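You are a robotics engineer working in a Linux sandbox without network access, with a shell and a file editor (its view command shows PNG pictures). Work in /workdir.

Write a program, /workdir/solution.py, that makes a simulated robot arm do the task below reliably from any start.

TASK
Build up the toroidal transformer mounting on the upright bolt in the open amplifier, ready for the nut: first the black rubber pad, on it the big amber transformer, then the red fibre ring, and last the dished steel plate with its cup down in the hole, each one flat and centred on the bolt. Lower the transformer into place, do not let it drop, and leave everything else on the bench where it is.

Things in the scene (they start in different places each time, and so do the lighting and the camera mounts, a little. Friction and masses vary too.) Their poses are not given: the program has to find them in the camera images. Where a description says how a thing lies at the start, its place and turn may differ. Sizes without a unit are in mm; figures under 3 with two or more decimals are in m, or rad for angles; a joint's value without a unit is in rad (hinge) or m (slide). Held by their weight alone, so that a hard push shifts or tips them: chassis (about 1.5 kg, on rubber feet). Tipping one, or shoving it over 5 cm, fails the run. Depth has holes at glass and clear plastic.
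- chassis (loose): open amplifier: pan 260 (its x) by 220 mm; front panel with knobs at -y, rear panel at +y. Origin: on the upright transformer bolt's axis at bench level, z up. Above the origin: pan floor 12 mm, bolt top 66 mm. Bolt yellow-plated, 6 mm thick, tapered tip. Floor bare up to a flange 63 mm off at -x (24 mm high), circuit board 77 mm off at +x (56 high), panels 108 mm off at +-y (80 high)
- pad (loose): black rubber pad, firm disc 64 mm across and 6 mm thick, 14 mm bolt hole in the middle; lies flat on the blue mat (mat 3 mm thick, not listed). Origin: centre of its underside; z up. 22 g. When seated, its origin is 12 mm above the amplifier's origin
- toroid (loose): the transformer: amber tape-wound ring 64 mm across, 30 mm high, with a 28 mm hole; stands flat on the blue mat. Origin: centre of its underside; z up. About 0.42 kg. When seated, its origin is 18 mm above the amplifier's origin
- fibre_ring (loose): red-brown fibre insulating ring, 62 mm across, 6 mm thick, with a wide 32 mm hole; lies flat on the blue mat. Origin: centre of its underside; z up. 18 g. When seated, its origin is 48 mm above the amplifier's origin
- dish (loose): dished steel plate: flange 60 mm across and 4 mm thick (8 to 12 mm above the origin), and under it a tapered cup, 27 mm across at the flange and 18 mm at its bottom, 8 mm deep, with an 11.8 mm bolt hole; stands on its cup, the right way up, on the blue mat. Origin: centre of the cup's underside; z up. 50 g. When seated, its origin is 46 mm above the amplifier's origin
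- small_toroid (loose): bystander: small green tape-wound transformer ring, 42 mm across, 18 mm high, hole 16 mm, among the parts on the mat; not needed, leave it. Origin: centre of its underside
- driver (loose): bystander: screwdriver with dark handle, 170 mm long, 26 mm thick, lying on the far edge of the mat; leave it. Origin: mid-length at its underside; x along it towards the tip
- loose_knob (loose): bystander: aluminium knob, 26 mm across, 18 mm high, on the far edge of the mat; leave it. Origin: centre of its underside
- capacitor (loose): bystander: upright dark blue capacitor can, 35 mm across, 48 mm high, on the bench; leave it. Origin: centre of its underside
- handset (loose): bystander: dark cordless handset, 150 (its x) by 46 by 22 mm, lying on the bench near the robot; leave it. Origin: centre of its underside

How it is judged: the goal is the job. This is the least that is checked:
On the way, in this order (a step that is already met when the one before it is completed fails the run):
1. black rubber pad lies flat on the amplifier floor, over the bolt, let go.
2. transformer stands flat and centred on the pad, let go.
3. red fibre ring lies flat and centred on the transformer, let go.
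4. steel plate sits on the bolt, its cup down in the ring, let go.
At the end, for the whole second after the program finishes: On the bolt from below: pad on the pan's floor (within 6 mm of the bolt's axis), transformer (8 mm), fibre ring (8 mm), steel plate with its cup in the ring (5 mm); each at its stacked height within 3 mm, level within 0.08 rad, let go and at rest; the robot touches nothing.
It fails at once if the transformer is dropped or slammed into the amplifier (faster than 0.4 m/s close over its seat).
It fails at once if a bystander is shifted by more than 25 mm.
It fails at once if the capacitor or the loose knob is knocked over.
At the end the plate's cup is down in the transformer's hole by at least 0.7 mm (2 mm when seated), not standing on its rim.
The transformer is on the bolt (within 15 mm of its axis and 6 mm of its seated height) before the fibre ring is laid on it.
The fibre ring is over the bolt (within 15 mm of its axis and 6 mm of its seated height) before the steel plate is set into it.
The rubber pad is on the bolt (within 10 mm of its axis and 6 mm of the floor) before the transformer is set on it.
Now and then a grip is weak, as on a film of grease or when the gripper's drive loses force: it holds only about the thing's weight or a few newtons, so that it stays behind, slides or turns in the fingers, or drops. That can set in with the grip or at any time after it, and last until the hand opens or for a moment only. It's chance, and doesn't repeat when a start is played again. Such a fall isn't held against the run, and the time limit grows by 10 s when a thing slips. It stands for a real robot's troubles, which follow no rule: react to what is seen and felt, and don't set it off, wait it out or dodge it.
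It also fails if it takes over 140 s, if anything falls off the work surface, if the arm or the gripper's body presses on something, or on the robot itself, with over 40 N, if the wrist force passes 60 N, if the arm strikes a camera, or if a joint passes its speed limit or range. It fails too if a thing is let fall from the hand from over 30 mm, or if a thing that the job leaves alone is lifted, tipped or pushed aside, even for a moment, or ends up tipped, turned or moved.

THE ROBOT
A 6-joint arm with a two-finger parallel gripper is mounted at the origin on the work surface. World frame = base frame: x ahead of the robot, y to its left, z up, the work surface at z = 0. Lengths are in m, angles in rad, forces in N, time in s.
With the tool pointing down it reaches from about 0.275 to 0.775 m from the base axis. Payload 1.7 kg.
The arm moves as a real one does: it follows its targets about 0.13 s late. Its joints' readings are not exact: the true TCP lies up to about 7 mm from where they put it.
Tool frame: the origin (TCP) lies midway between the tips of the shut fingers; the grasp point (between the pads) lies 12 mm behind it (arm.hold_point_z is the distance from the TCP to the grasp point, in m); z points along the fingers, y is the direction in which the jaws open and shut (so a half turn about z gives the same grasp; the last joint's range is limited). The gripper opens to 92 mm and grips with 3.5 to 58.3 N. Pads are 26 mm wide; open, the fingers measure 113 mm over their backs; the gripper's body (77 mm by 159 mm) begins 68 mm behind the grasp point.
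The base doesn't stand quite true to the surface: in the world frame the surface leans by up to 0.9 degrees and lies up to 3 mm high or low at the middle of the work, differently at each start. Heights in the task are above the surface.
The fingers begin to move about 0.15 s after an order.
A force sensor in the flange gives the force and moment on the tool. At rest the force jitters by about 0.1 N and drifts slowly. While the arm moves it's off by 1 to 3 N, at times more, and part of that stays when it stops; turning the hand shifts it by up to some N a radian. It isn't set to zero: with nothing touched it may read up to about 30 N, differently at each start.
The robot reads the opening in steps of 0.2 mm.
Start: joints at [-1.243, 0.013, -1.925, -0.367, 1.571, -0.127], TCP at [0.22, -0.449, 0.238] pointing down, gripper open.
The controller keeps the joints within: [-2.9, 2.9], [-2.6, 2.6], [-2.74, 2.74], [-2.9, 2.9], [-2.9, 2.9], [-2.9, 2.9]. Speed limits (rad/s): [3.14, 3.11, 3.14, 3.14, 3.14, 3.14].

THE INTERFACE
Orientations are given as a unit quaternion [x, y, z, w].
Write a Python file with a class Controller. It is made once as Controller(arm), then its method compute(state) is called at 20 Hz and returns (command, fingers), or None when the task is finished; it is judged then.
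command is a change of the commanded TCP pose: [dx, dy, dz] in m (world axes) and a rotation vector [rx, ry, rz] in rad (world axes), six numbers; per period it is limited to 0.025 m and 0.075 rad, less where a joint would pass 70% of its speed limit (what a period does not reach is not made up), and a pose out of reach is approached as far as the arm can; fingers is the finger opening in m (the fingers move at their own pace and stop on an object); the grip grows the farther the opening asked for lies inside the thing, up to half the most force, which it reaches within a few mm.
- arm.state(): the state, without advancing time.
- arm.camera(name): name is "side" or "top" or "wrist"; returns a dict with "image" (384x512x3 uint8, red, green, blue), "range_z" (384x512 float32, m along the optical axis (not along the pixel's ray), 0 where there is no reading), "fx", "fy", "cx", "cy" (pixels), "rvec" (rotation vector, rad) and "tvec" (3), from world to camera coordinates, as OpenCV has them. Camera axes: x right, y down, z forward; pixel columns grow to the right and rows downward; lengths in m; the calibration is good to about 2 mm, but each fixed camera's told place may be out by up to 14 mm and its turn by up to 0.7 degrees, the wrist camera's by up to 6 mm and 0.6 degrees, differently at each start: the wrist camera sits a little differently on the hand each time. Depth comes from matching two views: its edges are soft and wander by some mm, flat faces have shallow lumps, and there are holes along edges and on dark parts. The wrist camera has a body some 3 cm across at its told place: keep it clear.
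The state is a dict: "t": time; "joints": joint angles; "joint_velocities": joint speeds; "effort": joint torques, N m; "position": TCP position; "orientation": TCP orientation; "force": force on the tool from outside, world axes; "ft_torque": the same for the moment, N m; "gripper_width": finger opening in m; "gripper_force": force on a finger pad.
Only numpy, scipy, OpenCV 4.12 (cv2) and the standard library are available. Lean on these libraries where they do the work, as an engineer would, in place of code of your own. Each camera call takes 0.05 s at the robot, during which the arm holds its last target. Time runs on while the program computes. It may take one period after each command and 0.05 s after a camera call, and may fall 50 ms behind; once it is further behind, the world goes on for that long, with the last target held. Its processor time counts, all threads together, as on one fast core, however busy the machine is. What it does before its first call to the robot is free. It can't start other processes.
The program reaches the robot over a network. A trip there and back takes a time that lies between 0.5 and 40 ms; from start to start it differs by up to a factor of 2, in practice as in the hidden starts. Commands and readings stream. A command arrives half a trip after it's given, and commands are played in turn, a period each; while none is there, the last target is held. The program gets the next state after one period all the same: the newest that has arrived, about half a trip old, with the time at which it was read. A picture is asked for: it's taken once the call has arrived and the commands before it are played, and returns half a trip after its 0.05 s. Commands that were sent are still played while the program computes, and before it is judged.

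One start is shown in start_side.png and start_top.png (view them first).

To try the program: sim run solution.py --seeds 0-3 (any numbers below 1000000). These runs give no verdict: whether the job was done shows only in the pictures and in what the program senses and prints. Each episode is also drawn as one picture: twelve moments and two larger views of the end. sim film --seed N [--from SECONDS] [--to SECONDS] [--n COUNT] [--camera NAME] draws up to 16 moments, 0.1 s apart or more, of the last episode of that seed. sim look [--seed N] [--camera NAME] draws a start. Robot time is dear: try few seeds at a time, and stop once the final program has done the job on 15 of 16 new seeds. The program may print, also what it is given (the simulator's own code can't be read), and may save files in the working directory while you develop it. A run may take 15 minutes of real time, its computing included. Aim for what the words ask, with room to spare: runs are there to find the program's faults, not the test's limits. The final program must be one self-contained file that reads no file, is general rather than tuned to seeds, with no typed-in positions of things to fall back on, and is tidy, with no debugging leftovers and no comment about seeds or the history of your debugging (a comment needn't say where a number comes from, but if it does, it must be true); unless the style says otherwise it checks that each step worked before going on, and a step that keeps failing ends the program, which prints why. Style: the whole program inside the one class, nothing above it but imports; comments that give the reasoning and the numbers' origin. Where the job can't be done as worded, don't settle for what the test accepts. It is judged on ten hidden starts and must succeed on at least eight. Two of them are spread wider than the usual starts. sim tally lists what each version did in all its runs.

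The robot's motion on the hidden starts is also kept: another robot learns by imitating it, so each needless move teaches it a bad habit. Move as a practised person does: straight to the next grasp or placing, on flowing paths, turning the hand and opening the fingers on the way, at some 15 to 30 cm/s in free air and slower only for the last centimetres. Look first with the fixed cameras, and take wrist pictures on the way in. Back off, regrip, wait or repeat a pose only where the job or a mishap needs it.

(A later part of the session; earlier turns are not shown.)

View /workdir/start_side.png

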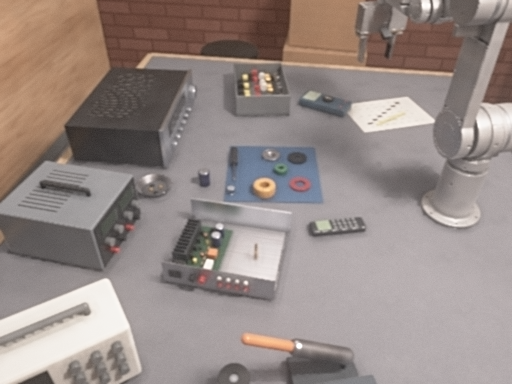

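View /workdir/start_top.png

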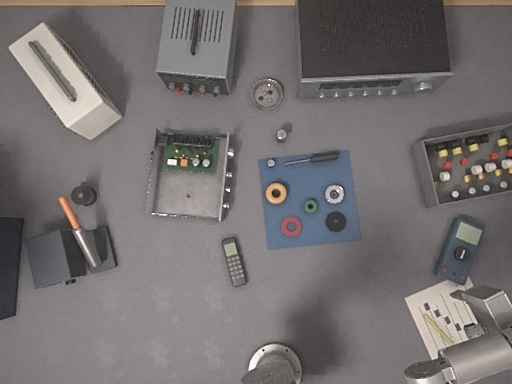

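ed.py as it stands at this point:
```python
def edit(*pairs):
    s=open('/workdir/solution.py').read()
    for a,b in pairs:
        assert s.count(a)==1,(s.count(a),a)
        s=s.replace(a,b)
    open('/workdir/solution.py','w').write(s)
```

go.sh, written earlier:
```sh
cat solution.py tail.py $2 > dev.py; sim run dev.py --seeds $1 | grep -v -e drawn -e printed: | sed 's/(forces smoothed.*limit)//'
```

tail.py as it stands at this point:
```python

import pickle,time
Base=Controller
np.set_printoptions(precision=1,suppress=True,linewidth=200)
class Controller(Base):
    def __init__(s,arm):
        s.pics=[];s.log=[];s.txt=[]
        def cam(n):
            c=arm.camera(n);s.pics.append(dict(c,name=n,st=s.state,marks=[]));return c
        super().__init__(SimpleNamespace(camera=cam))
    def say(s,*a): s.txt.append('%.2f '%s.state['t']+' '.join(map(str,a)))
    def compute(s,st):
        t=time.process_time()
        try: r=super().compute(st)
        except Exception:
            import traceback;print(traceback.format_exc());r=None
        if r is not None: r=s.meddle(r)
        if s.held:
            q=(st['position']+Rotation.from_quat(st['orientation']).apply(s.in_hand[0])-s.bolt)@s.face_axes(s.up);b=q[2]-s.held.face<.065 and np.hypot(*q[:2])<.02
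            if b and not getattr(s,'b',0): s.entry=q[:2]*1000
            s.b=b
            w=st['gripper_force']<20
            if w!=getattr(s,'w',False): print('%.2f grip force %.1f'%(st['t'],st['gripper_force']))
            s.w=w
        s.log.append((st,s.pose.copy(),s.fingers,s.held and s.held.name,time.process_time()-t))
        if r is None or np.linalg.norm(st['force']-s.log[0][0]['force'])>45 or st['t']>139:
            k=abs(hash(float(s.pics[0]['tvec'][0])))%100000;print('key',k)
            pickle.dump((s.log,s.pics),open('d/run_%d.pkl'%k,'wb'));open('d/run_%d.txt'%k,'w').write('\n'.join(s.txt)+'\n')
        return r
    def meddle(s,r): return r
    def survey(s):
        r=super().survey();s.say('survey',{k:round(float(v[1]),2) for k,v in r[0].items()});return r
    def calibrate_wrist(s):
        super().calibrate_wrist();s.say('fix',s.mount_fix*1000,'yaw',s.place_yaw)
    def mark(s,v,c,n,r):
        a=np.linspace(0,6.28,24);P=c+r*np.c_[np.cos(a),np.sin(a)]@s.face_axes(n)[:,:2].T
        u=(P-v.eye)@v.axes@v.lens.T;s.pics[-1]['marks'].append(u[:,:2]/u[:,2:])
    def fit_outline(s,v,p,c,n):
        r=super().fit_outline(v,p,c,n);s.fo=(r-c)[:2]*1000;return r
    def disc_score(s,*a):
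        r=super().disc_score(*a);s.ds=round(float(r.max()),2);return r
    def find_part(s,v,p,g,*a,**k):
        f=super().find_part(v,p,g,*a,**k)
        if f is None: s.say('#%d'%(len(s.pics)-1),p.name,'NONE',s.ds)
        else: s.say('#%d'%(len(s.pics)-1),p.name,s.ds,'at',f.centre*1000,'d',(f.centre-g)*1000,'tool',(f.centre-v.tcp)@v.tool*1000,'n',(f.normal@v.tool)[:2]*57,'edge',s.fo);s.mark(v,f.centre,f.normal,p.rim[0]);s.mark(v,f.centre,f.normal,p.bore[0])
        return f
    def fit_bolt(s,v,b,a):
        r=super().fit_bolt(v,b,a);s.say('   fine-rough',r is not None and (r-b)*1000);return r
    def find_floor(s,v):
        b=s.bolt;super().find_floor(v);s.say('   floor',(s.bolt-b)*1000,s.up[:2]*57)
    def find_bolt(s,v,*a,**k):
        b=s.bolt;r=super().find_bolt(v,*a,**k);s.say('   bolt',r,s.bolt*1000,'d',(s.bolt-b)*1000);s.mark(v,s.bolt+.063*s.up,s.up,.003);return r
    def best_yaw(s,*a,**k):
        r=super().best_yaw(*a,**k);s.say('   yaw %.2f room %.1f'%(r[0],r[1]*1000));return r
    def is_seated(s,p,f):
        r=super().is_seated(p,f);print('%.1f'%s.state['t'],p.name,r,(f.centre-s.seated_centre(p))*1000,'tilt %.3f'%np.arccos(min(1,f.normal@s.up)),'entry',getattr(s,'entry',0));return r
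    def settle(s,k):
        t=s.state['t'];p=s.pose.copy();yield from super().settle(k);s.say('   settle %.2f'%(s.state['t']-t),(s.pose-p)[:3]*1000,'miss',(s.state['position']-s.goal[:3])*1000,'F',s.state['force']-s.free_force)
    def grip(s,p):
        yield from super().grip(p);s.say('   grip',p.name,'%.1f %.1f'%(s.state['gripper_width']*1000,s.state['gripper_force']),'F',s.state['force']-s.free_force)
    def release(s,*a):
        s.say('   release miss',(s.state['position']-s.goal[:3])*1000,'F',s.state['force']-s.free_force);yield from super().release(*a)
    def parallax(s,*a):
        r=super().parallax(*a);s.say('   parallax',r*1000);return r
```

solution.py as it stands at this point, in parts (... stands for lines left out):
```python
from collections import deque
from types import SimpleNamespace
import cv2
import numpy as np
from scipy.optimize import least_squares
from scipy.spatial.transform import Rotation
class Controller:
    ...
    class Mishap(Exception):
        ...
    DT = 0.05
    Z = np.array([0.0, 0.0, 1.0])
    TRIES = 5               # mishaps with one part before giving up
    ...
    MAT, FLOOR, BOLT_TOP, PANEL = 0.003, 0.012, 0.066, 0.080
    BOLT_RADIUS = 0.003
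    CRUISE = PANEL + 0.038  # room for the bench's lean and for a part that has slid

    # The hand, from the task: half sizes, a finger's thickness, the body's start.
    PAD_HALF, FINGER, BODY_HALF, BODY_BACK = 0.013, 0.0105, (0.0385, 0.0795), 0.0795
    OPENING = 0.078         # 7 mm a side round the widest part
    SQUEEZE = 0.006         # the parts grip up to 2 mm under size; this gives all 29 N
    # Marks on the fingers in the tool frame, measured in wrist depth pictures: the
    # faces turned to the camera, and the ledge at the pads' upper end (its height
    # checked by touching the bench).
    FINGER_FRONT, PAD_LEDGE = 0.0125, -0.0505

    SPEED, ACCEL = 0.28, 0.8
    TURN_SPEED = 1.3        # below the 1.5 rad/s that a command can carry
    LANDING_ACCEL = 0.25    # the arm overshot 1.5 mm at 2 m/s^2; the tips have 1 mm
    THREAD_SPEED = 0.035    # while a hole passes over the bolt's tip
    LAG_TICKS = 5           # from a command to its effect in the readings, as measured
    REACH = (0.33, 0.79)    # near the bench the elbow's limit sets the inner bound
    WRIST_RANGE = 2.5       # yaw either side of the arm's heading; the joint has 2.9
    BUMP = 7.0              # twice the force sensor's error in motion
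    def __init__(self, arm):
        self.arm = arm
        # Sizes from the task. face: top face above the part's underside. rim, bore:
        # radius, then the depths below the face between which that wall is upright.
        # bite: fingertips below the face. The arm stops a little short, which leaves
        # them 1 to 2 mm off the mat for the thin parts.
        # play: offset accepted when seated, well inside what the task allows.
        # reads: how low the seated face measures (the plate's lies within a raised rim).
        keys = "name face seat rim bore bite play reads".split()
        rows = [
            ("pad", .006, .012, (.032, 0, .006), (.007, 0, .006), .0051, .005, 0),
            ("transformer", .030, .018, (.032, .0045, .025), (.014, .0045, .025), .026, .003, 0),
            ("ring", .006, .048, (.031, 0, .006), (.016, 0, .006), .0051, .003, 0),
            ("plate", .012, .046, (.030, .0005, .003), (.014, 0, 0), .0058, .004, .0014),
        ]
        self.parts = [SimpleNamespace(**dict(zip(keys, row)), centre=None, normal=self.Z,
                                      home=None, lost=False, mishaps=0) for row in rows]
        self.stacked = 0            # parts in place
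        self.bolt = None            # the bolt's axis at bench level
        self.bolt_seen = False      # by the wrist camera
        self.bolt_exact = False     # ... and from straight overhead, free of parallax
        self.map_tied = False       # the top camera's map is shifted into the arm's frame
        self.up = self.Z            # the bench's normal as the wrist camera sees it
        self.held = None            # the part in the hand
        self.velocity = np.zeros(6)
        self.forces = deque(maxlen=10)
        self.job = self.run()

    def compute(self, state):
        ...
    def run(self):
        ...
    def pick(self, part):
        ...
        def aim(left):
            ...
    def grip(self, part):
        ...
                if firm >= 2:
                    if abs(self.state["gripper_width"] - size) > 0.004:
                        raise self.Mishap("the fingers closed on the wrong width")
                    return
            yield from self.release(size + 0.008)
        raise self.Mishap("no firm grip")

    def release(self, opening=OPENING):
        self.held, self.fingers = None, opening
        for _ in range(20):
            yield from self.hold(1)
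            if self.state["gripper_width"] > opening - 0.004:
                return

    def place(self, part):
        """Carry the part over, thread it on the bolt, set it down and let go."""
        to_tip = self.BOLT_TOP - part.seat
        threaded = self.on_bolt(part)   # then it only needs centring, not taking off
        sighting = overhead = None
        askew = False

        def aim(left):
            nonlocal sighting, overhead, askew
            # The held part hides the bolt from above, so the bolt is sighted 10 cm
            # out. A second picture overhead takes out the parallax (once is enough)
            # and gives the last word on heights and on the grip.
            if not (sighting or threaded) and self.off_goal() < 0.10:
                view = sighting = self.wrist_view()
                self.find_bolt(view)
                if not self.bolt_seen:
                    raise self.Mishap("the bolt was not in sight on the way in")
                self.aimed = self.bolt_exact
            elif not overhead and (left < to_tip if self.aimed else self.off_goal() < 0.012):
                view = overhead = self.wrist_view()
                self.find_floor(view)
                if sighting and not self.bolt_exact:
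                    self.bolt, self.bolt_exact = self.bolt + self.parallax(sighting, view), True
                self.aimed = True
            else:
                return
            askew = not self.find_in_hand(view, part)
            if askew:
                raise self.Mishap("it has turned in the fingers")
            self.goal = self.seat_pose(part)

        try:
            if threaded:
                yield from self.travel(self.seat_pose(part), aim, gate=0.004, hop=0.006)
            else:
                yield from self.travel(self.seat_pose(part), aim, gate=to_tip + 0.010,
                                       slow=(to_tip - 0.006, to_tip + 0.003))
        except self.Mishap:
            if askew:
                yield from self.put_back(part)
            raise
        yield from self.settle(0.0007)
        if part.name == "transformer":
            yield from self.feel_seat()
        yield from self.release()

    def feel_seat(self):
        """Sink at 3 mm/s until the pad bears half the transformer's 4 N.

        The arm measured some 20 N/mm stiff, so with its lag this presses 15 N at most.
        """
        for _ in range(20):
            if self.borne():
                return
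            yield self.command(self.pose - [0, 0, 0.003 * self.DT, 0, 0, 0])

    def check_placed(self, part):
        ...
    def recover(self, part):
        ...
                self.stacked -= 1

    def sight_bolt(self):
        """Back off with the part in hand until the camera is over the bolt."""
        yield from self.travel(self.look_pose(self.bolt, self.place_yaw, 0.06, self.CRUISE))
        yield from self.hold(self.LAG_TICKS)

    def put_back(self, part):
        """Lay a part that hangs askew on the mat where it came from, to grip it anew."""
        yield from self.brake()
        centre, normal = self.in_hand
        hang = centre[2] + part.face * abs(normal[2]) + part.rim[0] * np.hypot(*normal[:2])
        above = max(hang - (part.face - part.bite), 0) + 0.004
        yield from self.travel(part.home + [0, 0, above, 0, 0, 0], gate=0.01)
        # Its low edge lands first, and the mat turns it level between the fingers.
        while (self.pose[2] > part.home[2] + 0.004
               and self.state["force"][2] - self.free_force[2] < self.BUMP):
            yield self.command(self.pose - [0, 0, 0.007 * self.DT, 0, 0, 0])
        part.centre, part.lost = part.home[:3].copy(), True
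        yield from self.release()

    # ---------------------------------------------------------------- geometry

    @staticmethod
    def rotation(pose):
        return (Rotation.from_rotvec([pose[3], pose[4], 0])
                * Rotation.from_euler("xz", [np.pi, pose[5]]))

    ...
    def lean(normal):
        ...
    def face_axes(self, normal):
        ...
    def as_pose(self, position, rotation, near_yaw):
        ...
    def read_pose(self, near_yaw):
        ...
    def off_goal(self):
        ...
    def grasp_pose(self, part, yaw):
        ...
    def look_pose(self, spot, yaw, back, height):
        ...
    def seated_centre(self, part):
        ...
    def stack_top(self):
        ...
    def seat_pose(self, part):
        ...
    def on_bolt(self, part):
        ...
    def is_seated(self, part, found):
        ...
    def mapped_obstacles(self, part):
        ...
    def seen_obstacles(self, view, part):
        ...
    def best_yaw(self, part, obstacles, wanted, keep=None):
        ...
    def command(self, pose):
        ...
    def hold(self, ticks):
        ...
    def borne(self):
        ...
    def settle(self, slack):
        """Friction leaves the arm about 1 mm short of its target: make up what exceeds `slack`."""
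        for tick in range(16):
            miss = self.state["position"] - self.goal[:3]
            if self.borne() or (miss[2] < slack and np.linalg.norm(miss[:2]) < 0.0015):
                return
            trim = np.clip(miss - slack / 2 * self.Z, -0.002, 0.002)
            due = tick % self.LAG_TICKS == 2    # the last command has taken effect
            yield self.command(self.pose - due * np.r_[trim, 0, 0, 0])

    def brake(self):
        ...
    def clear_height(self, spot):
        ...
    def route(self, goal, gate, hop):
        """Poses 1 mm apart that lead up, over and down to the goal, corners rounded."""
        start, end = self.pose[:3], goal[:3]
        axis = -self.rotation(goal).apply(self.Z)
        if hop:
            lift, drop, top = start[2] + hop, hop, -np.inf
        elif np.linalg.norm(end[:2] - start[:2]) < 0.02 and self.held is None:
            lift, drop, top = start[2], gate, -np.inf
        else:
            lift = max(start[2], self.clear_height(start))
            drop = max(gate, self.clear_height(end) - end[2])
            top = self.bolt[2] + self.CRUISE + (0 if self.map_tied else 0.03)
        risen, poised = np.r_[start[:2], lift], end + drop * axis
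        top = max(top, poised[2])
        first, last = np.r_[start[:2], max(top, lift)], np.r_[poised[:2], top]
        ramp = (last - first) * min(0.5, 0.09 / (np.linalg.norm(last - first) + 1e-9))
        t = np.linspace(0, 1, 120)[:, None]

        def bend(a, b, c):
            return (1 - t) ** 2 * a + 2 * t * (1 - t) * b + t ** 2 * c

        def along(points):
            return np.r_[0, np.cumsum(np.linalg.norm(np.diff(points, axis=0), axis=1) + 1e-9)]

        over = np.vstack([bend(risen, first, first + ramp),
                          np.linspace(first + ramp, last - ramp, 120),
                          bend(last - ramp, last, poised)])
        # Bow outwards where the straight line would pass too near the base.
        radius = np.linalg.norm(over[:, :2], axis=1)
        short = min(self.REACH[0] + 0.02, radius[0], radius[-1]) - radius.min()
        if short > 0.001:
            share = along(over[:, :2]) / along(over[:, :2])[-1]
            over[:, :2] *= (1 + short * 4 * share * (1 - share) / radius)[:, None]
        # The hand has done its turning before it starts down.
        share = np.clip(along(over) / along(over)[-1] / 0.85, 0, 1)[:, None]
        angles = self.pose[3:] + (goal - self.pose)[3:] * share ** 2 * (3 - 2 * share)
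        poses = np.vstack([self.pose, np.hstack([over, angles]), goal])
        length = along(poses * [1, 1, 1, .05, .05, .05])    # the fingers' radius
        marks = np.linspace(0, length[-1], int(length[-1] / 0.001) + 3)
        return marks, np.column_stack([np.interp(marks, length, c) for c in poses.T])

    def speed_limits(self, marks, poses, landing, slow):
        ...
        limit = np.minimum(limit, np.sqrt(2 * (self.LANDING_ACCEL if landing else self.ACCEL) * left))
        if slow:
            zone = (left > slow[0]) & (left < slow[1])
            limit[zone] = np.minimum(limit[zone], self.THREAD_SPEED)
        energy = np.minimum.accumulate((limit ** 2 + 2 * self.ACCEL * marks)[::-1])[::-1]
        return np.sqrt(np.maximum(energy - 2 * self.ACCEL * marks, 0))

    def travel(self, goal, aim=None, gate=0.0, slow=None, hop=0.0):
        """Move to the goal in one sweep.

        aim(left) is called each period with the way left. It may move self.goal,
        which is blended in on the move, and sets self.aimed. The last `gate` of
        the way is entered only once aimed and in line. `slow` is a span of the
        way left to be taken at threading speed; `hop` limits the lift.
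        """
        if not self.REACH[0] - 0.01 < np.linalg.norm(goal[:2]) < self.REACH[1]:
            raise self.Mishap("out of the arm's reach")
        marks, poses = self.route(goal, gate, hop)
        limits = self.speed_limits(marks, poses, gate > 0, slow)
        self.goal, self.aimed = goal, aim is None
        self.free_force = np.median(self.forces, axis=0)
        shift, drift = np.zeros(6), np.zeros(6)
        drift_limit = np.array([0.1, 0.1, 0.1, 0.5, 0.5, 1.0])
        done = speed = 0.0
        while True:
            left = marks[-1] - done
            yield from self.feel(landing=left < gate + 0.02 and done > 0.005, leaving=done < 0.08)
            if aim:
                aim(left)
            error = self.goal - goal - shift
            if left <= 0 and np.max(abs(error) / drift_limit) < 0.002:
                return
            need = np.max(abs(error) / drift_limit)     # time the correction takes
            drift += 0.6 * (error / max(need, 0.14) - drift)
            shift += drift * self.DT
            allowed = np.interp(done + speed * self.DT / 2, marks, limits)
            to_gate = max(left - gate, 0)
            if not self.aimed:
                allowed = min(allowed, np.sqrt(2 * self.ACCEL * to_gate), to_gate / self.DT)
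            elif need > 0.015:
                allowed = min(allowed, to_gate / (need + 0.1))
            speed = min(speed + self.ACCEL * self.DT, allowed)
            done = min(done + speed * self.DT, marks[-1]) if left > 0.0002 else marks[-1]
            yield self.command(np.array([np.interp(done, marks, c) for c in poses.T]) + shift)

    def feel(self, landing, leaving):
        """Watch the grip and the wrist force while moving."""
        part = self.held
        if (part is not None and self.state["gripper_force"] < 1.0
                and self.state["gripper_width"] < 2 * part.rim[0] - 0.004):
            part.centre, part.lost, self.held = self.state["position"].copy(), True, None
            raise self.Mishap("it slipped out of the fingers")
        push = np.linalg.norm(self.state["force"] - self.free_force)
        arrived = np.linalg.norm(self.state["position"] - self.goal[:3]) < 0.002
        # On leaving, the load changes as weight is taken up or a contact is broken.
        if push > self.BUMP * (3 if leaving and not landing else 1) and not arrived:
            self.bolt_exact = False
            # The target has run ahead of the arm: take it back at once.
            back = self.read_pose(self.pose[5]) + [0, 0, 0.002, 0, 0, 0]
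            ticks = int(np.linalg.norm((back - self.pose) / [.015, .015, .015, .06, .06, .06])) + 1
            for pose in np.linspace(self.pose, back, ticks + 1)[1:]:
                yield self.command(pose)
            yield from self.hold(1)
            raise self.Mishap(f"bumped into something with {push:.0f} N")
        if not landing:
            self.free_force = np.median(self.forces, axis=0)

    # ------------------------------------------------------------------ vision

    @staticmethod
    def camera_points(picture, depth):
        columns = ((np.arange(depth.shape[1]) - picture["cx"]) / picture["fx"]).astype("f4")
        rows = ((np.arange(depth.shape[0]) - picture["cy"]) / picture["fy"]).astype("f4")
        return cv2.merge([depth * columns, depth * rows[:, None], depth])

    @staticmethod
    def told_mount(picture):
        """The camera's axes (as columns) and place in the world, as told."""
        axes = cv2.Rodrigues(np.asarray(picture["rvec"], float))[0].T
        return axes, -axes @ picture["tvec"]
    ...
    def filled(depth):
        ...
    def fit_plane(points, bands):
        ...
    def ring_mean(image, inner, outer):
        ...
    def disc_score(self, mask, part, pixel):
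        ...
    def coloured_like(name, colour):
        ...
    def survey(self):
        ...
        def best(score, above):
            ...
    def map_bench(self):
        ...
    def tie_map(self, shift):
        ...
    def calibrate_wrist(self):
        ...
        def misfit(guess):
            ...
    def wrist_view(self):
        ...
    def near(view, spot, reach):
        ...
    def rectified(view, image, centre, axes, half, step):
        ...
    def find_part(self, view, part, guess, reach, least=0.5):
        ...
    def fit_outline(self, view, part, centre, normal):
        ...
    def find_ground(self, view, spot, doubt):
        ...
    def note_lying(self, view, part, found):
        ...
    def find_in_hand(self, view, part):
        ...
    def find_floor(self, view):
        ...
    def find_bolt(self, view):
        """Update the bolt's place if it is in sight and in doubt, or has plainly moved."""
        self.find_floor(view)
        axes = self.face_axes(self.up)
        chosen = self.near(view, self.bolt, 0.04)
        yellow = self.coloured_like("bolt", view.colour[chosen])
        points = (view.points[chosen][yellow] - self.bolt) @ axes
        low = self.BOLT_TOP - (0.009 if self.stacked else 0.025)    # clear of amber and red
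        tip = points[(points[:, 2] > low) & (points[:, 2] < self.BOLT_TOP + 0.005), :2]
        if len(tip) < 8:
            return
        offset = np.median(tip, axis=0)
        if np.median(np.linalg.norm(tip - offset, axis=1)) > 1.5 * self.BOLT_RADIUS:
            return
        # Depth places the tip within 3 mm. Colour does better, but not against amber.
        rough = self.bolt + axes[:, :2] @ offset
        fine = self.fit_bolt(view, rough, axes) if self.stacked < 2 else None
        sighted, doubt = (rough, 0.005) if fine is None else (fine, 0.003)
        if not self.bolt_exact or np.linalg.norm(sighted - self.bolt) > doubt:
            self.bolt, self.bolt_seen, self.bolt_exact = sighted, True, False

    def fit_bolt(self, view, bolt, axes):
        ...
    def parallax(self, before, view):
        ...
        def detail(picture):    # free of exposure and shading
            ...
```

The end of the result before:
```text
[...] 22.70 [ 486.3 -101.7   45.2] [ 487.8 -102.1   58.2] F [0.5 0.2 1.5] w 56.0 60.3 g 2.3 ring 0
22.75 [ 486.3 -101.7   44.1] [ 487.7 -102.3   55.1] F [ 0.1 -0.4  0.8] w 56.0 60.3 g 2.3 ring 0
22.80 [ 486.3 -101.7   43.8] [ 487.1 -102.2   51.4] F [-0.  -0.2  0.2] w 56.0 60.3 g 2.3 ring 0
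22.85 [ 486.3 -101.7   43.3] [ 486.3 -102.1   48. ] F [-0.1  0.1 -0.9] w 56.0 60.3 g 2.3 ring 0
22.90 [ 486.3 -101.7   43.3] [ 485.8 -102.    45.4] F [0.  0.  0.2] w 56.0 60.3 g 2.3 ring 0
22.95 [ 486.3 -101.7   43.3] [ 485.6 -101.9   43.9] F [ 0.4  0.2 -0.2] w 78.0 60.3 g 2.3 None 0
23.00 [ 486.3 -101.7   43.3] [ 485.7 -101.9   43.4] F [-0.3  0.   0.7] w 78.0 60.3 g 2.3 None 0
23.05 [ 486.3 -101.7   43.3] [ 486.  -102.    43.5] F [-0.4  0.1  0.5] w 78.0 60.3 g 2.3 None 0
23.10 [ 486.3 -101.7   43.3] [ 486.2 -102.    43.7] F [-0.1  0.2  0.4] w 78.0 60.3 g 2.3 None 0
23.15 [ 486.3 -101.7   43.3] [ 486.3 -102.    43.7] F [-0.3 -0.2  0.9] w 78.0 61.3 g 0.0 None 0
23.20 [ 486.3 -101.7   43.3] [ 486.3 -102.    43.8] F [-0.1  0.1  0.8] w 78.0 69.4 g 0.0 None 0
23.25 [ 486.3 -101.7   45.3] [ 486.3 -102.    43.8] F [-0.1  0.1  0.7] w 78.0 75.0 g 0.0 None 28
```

```bash
cd /workdir; python3 - <<'E'
from ed import edit
s=open('solution.py').read()
def between(a,b): return s[s.index(a):s.index(b)]
edit(
('''        # bite: fingertips below the face. The arm stops a little short, which leaves
        # them 1 to 2 mm off the mat for the thin parts.
''','''        # bite: fingertips below the face. With under 4.5 mm a disc is squeezed out
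        # beneath the pads, so for the thin ones the tips all but touch the mat.
'''),
('(.007, 0, .006), .0051','(.007, 0, .006), .0056'),('(.016, 0, .006), .0051','(.016, 0, .006), .0056'),
('SQUEEZE = 0.006         # the parts grip up to 2 mm under size; this gives all 29 N','SQUEEZE = 0.003         # the discs grip up to 2 mm under size; 1 mm more gives 29 N\n    FIRM = 12.0             # a grip with less force than this is weak'),
('''    REACH = (''','''    SHORTFALL = 0.0005      # half the 1 mm by which friction stops a descent short
    REACH = ('''),
(between("        looks = 0\n","    def release"),'''        looks = 0
        height_due = thin = part.face - part.bite < 0.001

        def aim(left):
            nonlocal looks, height_due
            if self.aimed:
                # From 10 cm up depth is up to 0.8 mm out, more than a thin part allows.
                if not (height_due and left < 0.015):
                    return
            elif self.off_goal() > (0.008 if looks else 0.025):
                return          # from further aside a finger may hide the part
            looks += 1
            view = self.wrist_view()
            height_due = thin and not self.aimed and view.tcp[2] - part.centre[2] > 0.04
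            found = self.find_part(view, part, part.centre, 0.05)
            if found is None:
                if looks >= 3 and not self.aimed:
                    raise self.Mishap("not where it was last seen")
                return
            moved = found.centre - part.centre
            if not self.map_tied:
                self.tie_map(moved)
            self.note_lying(view, part, found)
            yaw = self.goal[5]
            if not self.aimed:
                yaw, room = self.best_yaw(part, self.seen_obstacles(view, part), 0.003, keep=yaw)
                if room < 0.001:    # hemmed in: make do with 3 mm a side
                    self.fingers = 2 * part.rim[0] + 0.006
            self.goal = self.grasp_pose(part, yaw)
            self.aimed |= np.linalg.norm(moved[:2]) < 0.010 or looks >= 3

        # Until the map is tied it may be 30 mm out, and the hand over a taller part.
        gate = part.bite + (0.014 if self.map_tied else 0.05)
        part.lost = True            # if anything goes wrong, look for it afresh
        yield from self.travel(self.grasp_pose(part, yaw), aim, gate, lead=self.SHORTFALL)
        yield from self.settle(0.0004 if thin else 0.001)
        yield from self.grip(part)
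        part.lost, self.held, self.gripped_at = False, part, self.goal
        self.in_hand = -part.bite * self.Z, -self.Z     # its face's centre and normal
        if part.home is None:
            part.home = self.goal

    def grip(self, part):
        size = 2 * part.rim[0]
        self.fingers, firm = size - self.SQUEEZE, 0
        for _ in range(18):
            yield from self.hold(1)
            firm = firm + 1 if self.state["gripper_force"] > self.FIRM else 0
            if firm >= 2 and abs(self.state["gripper_width"] - size) < 0.004:
                return
        raise self.Mishap("no firm grip across its rim")

'''),
('''self.feel_seat()''','self.touch_down()'),('def feel_seat','def touch_down'),
('''        sighting = overhead = None
        askew = False
''','''        sighting = overhead = set_down = None
'''),
('''            nonlocal sighting, overhead, askew
''','''            nonlocal sighting, overhead, set_down
            # A grip that weakens at lift-off is best taken afresh. Later the bolt is
            # as near as the mat, and the pictures show whether the part has slid.
            if (self.state["gripper_force"] < self.FIRM
                    and np.linalg.norm(self.state["position"] - self.gripped_at[:3]) < 0.03):
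                set_down = self.gripped_at
                raise self.Mishap("the grip has gone weak")
'''),
('''            askew = not self.find_in_hand(view, part)
            if askew:
                raise''','''            if not self.find_in_hand(view, part):
                set_down = part.home
                raise'''),
('''            if askew:
                yield from self.put_back(part)''','''            if set_down is not None:
                yield from self.put_back(part, set_down)'''),
(between("    def put_back","    # ---------------------------------------------------------------- geometry"),'''    def put_back(self, part, spot):
        """Lay a badly held part down at a pose where it was gripped, to grip it anew."""
        yield from self.brake()
        centre, normal = self.in_hand
        hang = centre[2] + part.face * abs(normal[2]) + part.rim[0] * np.hypot(*normal[:2])
        above = max(hang - (part.face - part.bite), 0) + 0.002
        # Slowly, for if it falls now the fingers close over it.
        yield from self.travel(spot + [0, 0, above, 0, 0, 0], gate=0.004, slow=(0, part.bite + 0.008))
        # If askew, its low edge lands first and the mat turns it level in the fingers.
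        while (self.pose[2] > spot[2] + 0.003
               and self.state["force"][2] - self.free_force[2] < self.BUMP):
            yield self.command(self.pose - [0, 0, 0.006 * self.DT, 0, 0, 0])
        part.centre, part.lost = spot[:3].copy(), True
        yield from self.release()

'''),
('''            if self.borne() or (miss[2] < slack and np.linalg.norm(miss[:2]) < 0.0015):
''','''            there = miss[2] < slack and np.linalg.norm(miss[:2]) < 0.0015
            if self.borne() or (there and tick >= 2):
'''),
("< 0.02 and self.held is None:\n            lift, drop, top = start[2], gate, -np.inf","< 0.02:\n            lift, drop, top = start[2], gate, -np.inf"),
("slow=None, hop=0.0):","slow=None, hop=0.0, lead=0.0):"),
('''`hop` limits the lift.
''','''`hop` limits the lift; the target
        ends `lead` below the goal.
'''),
('''        marks, poses = self.route(goal, gate, hop)''','''        marks, poses = self.route(goal - [0, 0, lead, 0, 0, 0], gate, hop)'''),
(between("    def feel(self","    # ------------------------------------------------------------------ vision"),'''    def feel(self, landing, leaving):
        """Watch the grip and the wrist force while moving."""
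        part = self.held
        if (part is not None and self.state["gripper_force"] < 0.1
                and self.state["gripper_width"] < self.fingers + 0.0005):
            # A fall from carrying height takes 0.15 s, in which it flies on.
            part.centre = self.state["position"] + 0.15 * self.velocity[:3] * [1, 1, 0]
            part.lost, self.held, self.fingers = True, None, self.OPENING
            if landing:
                yield from self.flinch()
            raise self.Mishap("it slipped out of the fingers")
        push = np.linalg.norm(self.state["force"] - self.free_force)
        arrived = np.linalg.norm(self.state["position"] - self.goal[:3]) < 0.0025
        # On leaving, the load changes as weight is taken up or a contact is broken.
        if push > self.BUMP * (3 if arrived or (leaving and not landing) else 1):
            self.bolt_exact = False     # the amplifier may have been shoved
            yield from self.flinch()
            raise self.Mishap(f"bumped into something with {push:.0f} N")
        if not landing:
            self.free_force = np.median(self.forces, axis=0)

    def flinch(self):
        """The target runs ahead of the arm: take it back at once."""
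        back = self.read_pose(self.pose[5]) + [0, 0, 0.003, 0, 0, 0]
        ticks = int(np.linalg.norm((back - self.pose) / [.015, .015, .015, .06, .06, .06])) + 1
        for pose in np.linspace(self.pose, back, ticks + 1)[1:]:
            yield self.command(pose)
        yield from self.hold(1)

'''),
("(rough, 0.005) if fine is None else (fine, 0.003)","(rough, 0.0055) if fine is None else (fine, 0.004)"),
)
t=open('tail.py').read()
t=t.replace("'%.1f %.1f'%(s.state['gripper_width']*1000,s.state['gripper_force'])","'%.1f %.1f bite %.1f'%(s.state['gripper_width']*1000,s.state['gripper_force'],1000*(p.centre[2]-s.state['position'][2]))").replace("['gripper_force']<20","['gripper_force']<12").replace("if w!=getattr(s,'w',False)","if w and not getattr(s,'w',False)")
open('tail.py','w').write(t)
E
cat > drop.py <<'E'
    def meddle(s,r):
        if not hasattr(s,'plan'):
            g=np.random.default_rng(abs(hash(float(s.pics[0]['tvec'][0])))%100000);s.plan={p.name:g.choice([g.uniform(.002,.12),g.uniform(.1,.35)]) for p in s.parts};s.until=0
        if s.held and s.held.name in s.plan and np.linalg.norm(s.pose[:2]-s.bolt[:2])<s.plan[s.held.name]:
            print('%.1f INJECT'%s.state['t'],s.held.name,round(s.plan.pop(s.held.name),3));s.until=s.state['t']+.12
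        return (r[0],.07) if s.state['t']<s.until else r
E
sh go.sh 7; grep -e settle -e grip d/run_66784.txt; sh go.sh 10-14 drop.py;  grep -h -e ' grip' $(ls -t d/run*.txt | head -5)
```

```text
seed 7: ran (32.63 s, 0.07 s of it while the program computed)
  peaks : {'wrist_N': 4.98, 'joint_speed': 0.31}
    7.6 pad True [-0.4 -1.  -0.2] tilt 0.001 entry [ 0.5 -0.5]
    15.7 transformer True [-0.5 -0.3 -0.5] tilt 0.004 entry [ 1.3 -0.2]
    22.5 ring True [-0.  -0.2 -0.2] tilt 0.001 entry [ 1.3 -0. ]
    31.2 plate True [ 0.   0.  -1.6] tilt 0.005 entry [ 1.4 -0.2]
    Done: all four parts were seen seated on the bolt
    key 66784
1 run
3.73    settle 0.10 [0. 0. 0.] miss [-0.4 -0.4  0. ] F [-1.  -0.9 -0.2]
4.08    grip pad 62.5 29.2 bite 5.2 F [-0.9 -0.5  0.4]
7.33    settle 0.10 [0. 0. 0.] miss [-0.9 -0.6  0.2] F [0.1 0.9 0.6]
11.07    settle 0.10 [0. 0. 0.] miss [0.3 0.  0.6] F [ 0.3  0.3 -0.5]
11.43    grip transformer 64.2 29.1 bite 25.6 F [-0.3  0.2  2.4]
15.28    settle 0.30 [ 0.1  0.4 -0.4] miss [-0.2  0.   0.4] F [0.2 0.4 0.8]
18.77    settle 0.10 [0. 0. 0.] miss [-0.1 -0.1  0.1] F [0.2 0.  0.1]
19.18    grip ring 59.8 28.4 bite 5.2 F [-0.1 -0.1 -0.3]
22.23    settle 0.10 [0. 0. 0.] miss [-0.2 -0.3  0.3] F [-0.2  0.9 -0.1]
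26.02    settle 0.10 [0. 0. 0.] miss [ 0.2 -0.2  0.6] F [-0.1  0.4 -0.5]
26.43    grip plate 58.3 29.2 bite 5.5 F [-0.3  0.5  0.1]
30.09    settle 0.10 [0. 0. 0.] miss [-0.1 -0.2  0.5] F [0.1 0.6 0.8]
seed 10: ran (55.4 s, 0.1 s of it while the program computed)
  peaks : {'wrist_N': 8.19, 'joint_speed': 0.47}
    7.7 INJECT pad 0.042
    7.94 grip force 0.0
    8.5 s, pad: it slipped out of the fingers
    10.2 pad False [-3.4 61.6  0.6] tilt 0.004 entry 0
    15.1 pad True [-0.2 -0.1  0. ] tilt 0.002 entry [ 1.2 -0.1]
    19.8 INJECT transformer 0.113
    20.02 grip force 0.0
    20.6 s, transformer: it slipped out of the fingers
    21.0 transformer False [-30.4  27.   -1.1] tilt 0.147 entry [ 1.2 -0.1]
    25.8 transformer True [ 0.   0.  -0.1] tilt 0.001 entry [ 0.7 -0.6]
    31.4 INJECT ring 0.098
    31.57 grip force 0.0
    31.9 s, ring: it slipped out of the fingers
    33.6 ring False [  3.3  65.2 -35.6] tilt 0.001 entry [ 0.7 -0.6]
    33.6 transformer True [-0.3 -0.  -0. ] tilt 0.004 entry [ 0.7 -0.6]
    38.2 ring True [ 0.6 -0.3  0. ] tilt 0.002 entry [ 0.8 -0.3]
    42.8 INJECT plate 0.231
    43.02 grip force 0.0
    43.4 s, plate: it slipped out of the fingers
    45.0 plate False [-86.9 166.6 -45. ] tilt 0.007 entry [ 0.8 -0.3]
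    45.0 ring True [ 0. -0.  0.] tilt 0.004 entry [ 0.8 -0.3]
    47.52 grip force 10.7
    48.7 s, plate: the grip has gone weak
    49.0 plate False [-85.7 166.2 -43.6] tilt 0.023 entry [ 0.8 -0.3]
    54.0 plate True [-0.6  0.3 -1.6] tilt 0.002 entry [ 1.6 -0.8]
    Done: all four parts were seen seated on the bolt
    key 72320
seed 11: ran (44.78 s, 0.09 s of it while the program computed)
  peaks : {'wrist_N': 5.77, 'joint_speed': 0.51}
    6.0 INJECT pad 0.02
    6.19 grip force 0.0
    6.7 s, pad: it slipped out of the fingers
    7.0 pad True [ 1.4 -1.7 -0. ] tilt 0.003 entry [ 0.6 -1.6]
    7.0 pad True [ 1.5 -2.5 -0. ] tilt 0.003 entry [ 0.6 -1.6]
    12.1 INJECT transformer 0.088
    12.43 grip force 0.0
    12.9 s, transformer: it slipped out of the fingers
    13.3 transformer False [26.2 72.4 -7.1] tilt 0.009 entry [ 0.6 -1.6]
    13.3 pad True [ 2.7 -3.4 -0. ] tilt 0.006 entry [ 0.6 -1.6]
    15.63 grip force 11.7
    16.8 s, transformer: the grip has gone weak
    17.1 transformer False [25.2 68.8 -6.7] tilt 0.002 entry [ 0.6 -1.6]
    17.1 pad True [ 2.7 -3.6 -0.1] tilt 0.000 entry [ 0.6 -1.6]
    22.1 transformer True [-0.1 -0.3 -0.1] tilt 0.004 entry [-0.2  0.1]
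    27.0 INJECT ring 0.284
    27.19 grip force 0.0
    27.5 s, ring: it slipped out of the fingers
    29.3 ring False [ 80.6 205.9 -48.4] tilt 0.097 entry [-0.2  0.1]
    29.3 transformer True [-2.1 -2.  -0.1] tilt 0.003 entry [-0.2  0.1]
    34.4 ring True [ 0.  -0.3  0.1] tilt 0.001 entry [ 1.3 -0.6]
    37.3 INJECT plate 0.346
    37.53 grip force 0.5
    37.9 s, plate: it slipped out of the fingers
    38.2 plate False [ 41.2 266.1 -45.7] tilt 0.001 entry [ 1.3 -0.6]
    43.4 plate True [-1.1 -0.2 -1.6] tilt 0.006 entry [ 1.  -0.8]
    Done: all four parts were seen seated on the bolt
    key 76704
seed 12: ran (14.63 s, 0.35 s of it while the program computed)
  peaks : {'wrist_N': 1.78, 'joint_speed': 0.32}
    5.7 INJECT pad 0.111
    5.93 grip force 0.0
    6.5 s, pad: it slipped out of the fingers
    8.9 s, pad: not found lying anywhere in sight
    10.2 s, pad: not found lying anywhere in sight
    11.6 s, pad: not found lying anywhere in sight
    12.9 s, pad: not found lying anywhere in sight
    Stopped: the pad failed 5 times
    key 29392
seed 13: ran (44.36 s, 0.08 s of it while the program computed)
  peaks : {'wrist_N': 6.36, 'joint_speed': 0.39}
    7.1 INJECT pad 0.011
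    7.28 grip force 0.0
    7.7 s, pad: it slipped out of the fingers
    8.1 pad True [-1.5 -3.5  0. ] tilt 0.002 entry [-0.1 -3.9]
    8.1 pad True [-1.3 -3.2  0. ] tilt 0.002 entry [-0.1 -3.9]
    14.3 INJECT transformer 0.076
    14.63 grip force 0.0
    15.1 s, transformer: it slipped out of the fingers
    16.7 transformer False [ 24.2 -85.4  -6.2] tilt 0.007 entry [-0.1 -3.9]
    16.7 pad True [-2.4  0.8  0. ] tilt 0.006 entry [-0.1 -3.9]
    22.2 transformer True [-0.2  0.2 -0.2] tilt 0.006 entry [ 1.4 -0.4]
    26.7 INJECT ring 0.315
    26.93 grip force 0.9
    27.3 s, ring: it slipped out of the fingers
    27.8 ring False [  -1.1 -280.1  -47.8] tilt 0.002 entry [ 1.4 -0.4]
    27.8 transformer True [-0.7 -0.5 -0.4] tilt 0.003 entry [ 1.4 -0.4]
    33.3 ring True [-0.  -0.5  0.1] tilt 0.002 entry [ 1.  -0.3]
    39.0 INJECT plate 0.038
    39.29 grip force 8.2
    39.7 s, plate: it slipped out of the fingers
    41.3 s, plate: it lies upside down, and this hand cannot turn it over
    41.7 s, plate: it lies upside down, and this hand cannot turn it over
    42.2 s, plate: it lies upside down, and this hand cannot turn it over
    42.6 s, plate: it lies upside down, and this hand cannot turn it over
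    Stopped: the plate failed 5 times
    key 85280
seed 14: ran (45.97 s, 0.08 s of it while the program computed)
  peaks : {'wrist_N': 9.94, 'joint_speed': 0.34}
    6.5 INJECT pad 0.115
    6.68 grip force 0.0
    7.3 s, pad: it slipped out of the fingers
    7.6 pad False [ -1.8 -63.2   0.7] tilt 0.003 entry 0
    12.4 pad True [-0.2 -0.3  0.2] tilt 0.000 entry [ 0.7 -0.4]
    17.6 INJECT transformer 0.113
    17.81 grip force 0.0
    18.4 s, transformer: it slipped out of the fingers
    18.8 transformer False [-24.9 -61.2  -5.3] tilt 0.001 entry [ 0.7 -0.4]
    18.8 pad True [-0.5  4.9 -0.1] tilt 0.003 entry [ 0.7 -0.4]
    24.1 transformer True [-0.2 -0.1  0. ] tilt 0.001 entry [ 0.7 -0.6]
    30.6 INJECT ring 0.008
    30.77 grip force 0.0
    31.4 s, ring: it slipped out of the fingers
    31.8 ring True [ 0.4 -1.7  0.1] tilt 0.002 entry [ 0.7 -2. ]
    31.8 ring True [ 0.6 -1.9  0.1] tilt 0.001 entry [ 0.7 -2. ]
    36.2 INJECT plate 0.276
    36.45 grip force 0.0
    36.8 s, plate: it slipped out of the fingers
    38.5 plate False [  54.5 -236.6  -46.1] tilt 0.006 entry [ 0.7 -2. ]
    38.5 ring True [-2.  -1.3  0.1] tilt 0.002 entry [ 0.7 -2. ]
    44.6 plate True [-0.1 -0.7 -1.5] tilt 0.010 entry [ 1.2 -0. ]
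    Done: all four parts were seen seated on the bolt
    key 53872
5 run
4.28    grip pad 62.0 29.2 bite 5.3 F [ 0.7  0.1 -0.1]
9.68    grip pad 61.7 24.2 bite 5.3 F [-0.7 -0.6  1.3]
16.11    grip transformer 62.5 29.1 bite 25.6 F [-2.4  1.3  4. ]
21.06    grip transformer 64.0 29.1 bite 25.3 F [-0.5 -0.   2.4]
28.13    grip ring 60.3 29.2 bite 5.2 F [-0.5 -0.5 -0.3]
35.30    grip plate 57.8 29.2 bite 5.6 F [ 0.4 -0.3  0.8]
40.80    grip plate 58.5 29.2 bite 5.5 F [-0.3  0.3  0.5]
5.41    grip pad 62.5 29.2 bite 5.5 F [-0.2  0.3  0.1]
12.38    grip pad 62.5 29.2 bite 5.4 F [ 0.3 -0.2 -0.1]
18.48    grip transformer 64.0 29.2 bite 25.6 F [-1.1 -1.1  1.9]
22.72    grip transformer 63.7 29.1 bite 25.2 F [-1.4  1.7  2.7]
29.62    grip ring 59.8 29.2 bite 5.1 F [-0.   0.   0.2]
35.84    grip ring 60.3 29.2 bite 5.4 F [ 0.8  0.4 -0.4]
41.72    grip plate 59.3 29.1 bite 5.5 F [-0.  -0.5  0.4]
47.37    grip plate 59.3 29.2 bite 5.6 F [-0.3 -0.2  0. ]
50.47    grip plate 57.8 29.1 bite 5.6 F [-0.   0.3 -0.3]
4.51    grip pad 61.7 25.7 bite 5.3 F [-0.3  0.5 -0.3]
10.49    grip transformer 63.5 29.1 bite 25.3 F [-0.9  0.6  2.5]
15.40    grip transformer 64.5 29.1 bite 25.8 F [0.1 0.4 1.8]
18.91    grip transformer 63.2 29.1 bite 25.6 F [-1.   1.4  2.6]
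25.94    grip ring 60.8 29.2 bite 5.3 F [ 0.5 -0.1  1.4]
31.58    grip ring 60.3 29.2 bite 5.3 F [-0.6  0.1 -0.8]
37.33    grip plate 59.0 29.2 bite 5.5 F [-0.3  0.   0.4]
39.51    grip plate 59.0 29.2 bite 5.3 F [-0.1  0.4  1.1]
4.42    grip pad 61.7 25.3 bite 5.5 F [ 0.2  0.4 -0. ]
12.09    grip transformer 64.2 29.2 bite 25.4 F [-1.1 -0.1  2.1]
19.12    grip transformer 62.5 29.0 bite 26.1 F [-1.2 -0.5  1. ]
25.93    grip ring 60.0 29.2 bite 5.1 F [ 0.1 -0.1  1.7]
30.17    grip ring 60.3 29.2 bite 5.3 F [ 0.3 -0.2 -0.2]
37.00    grip plate 57.8 29.2 bite 5.6 F [ 0.4  0.1 -0.5]
3.98    grip pad 62.2 29.2 bite 5.2 F [-0.1  0.4 -0.8]
```

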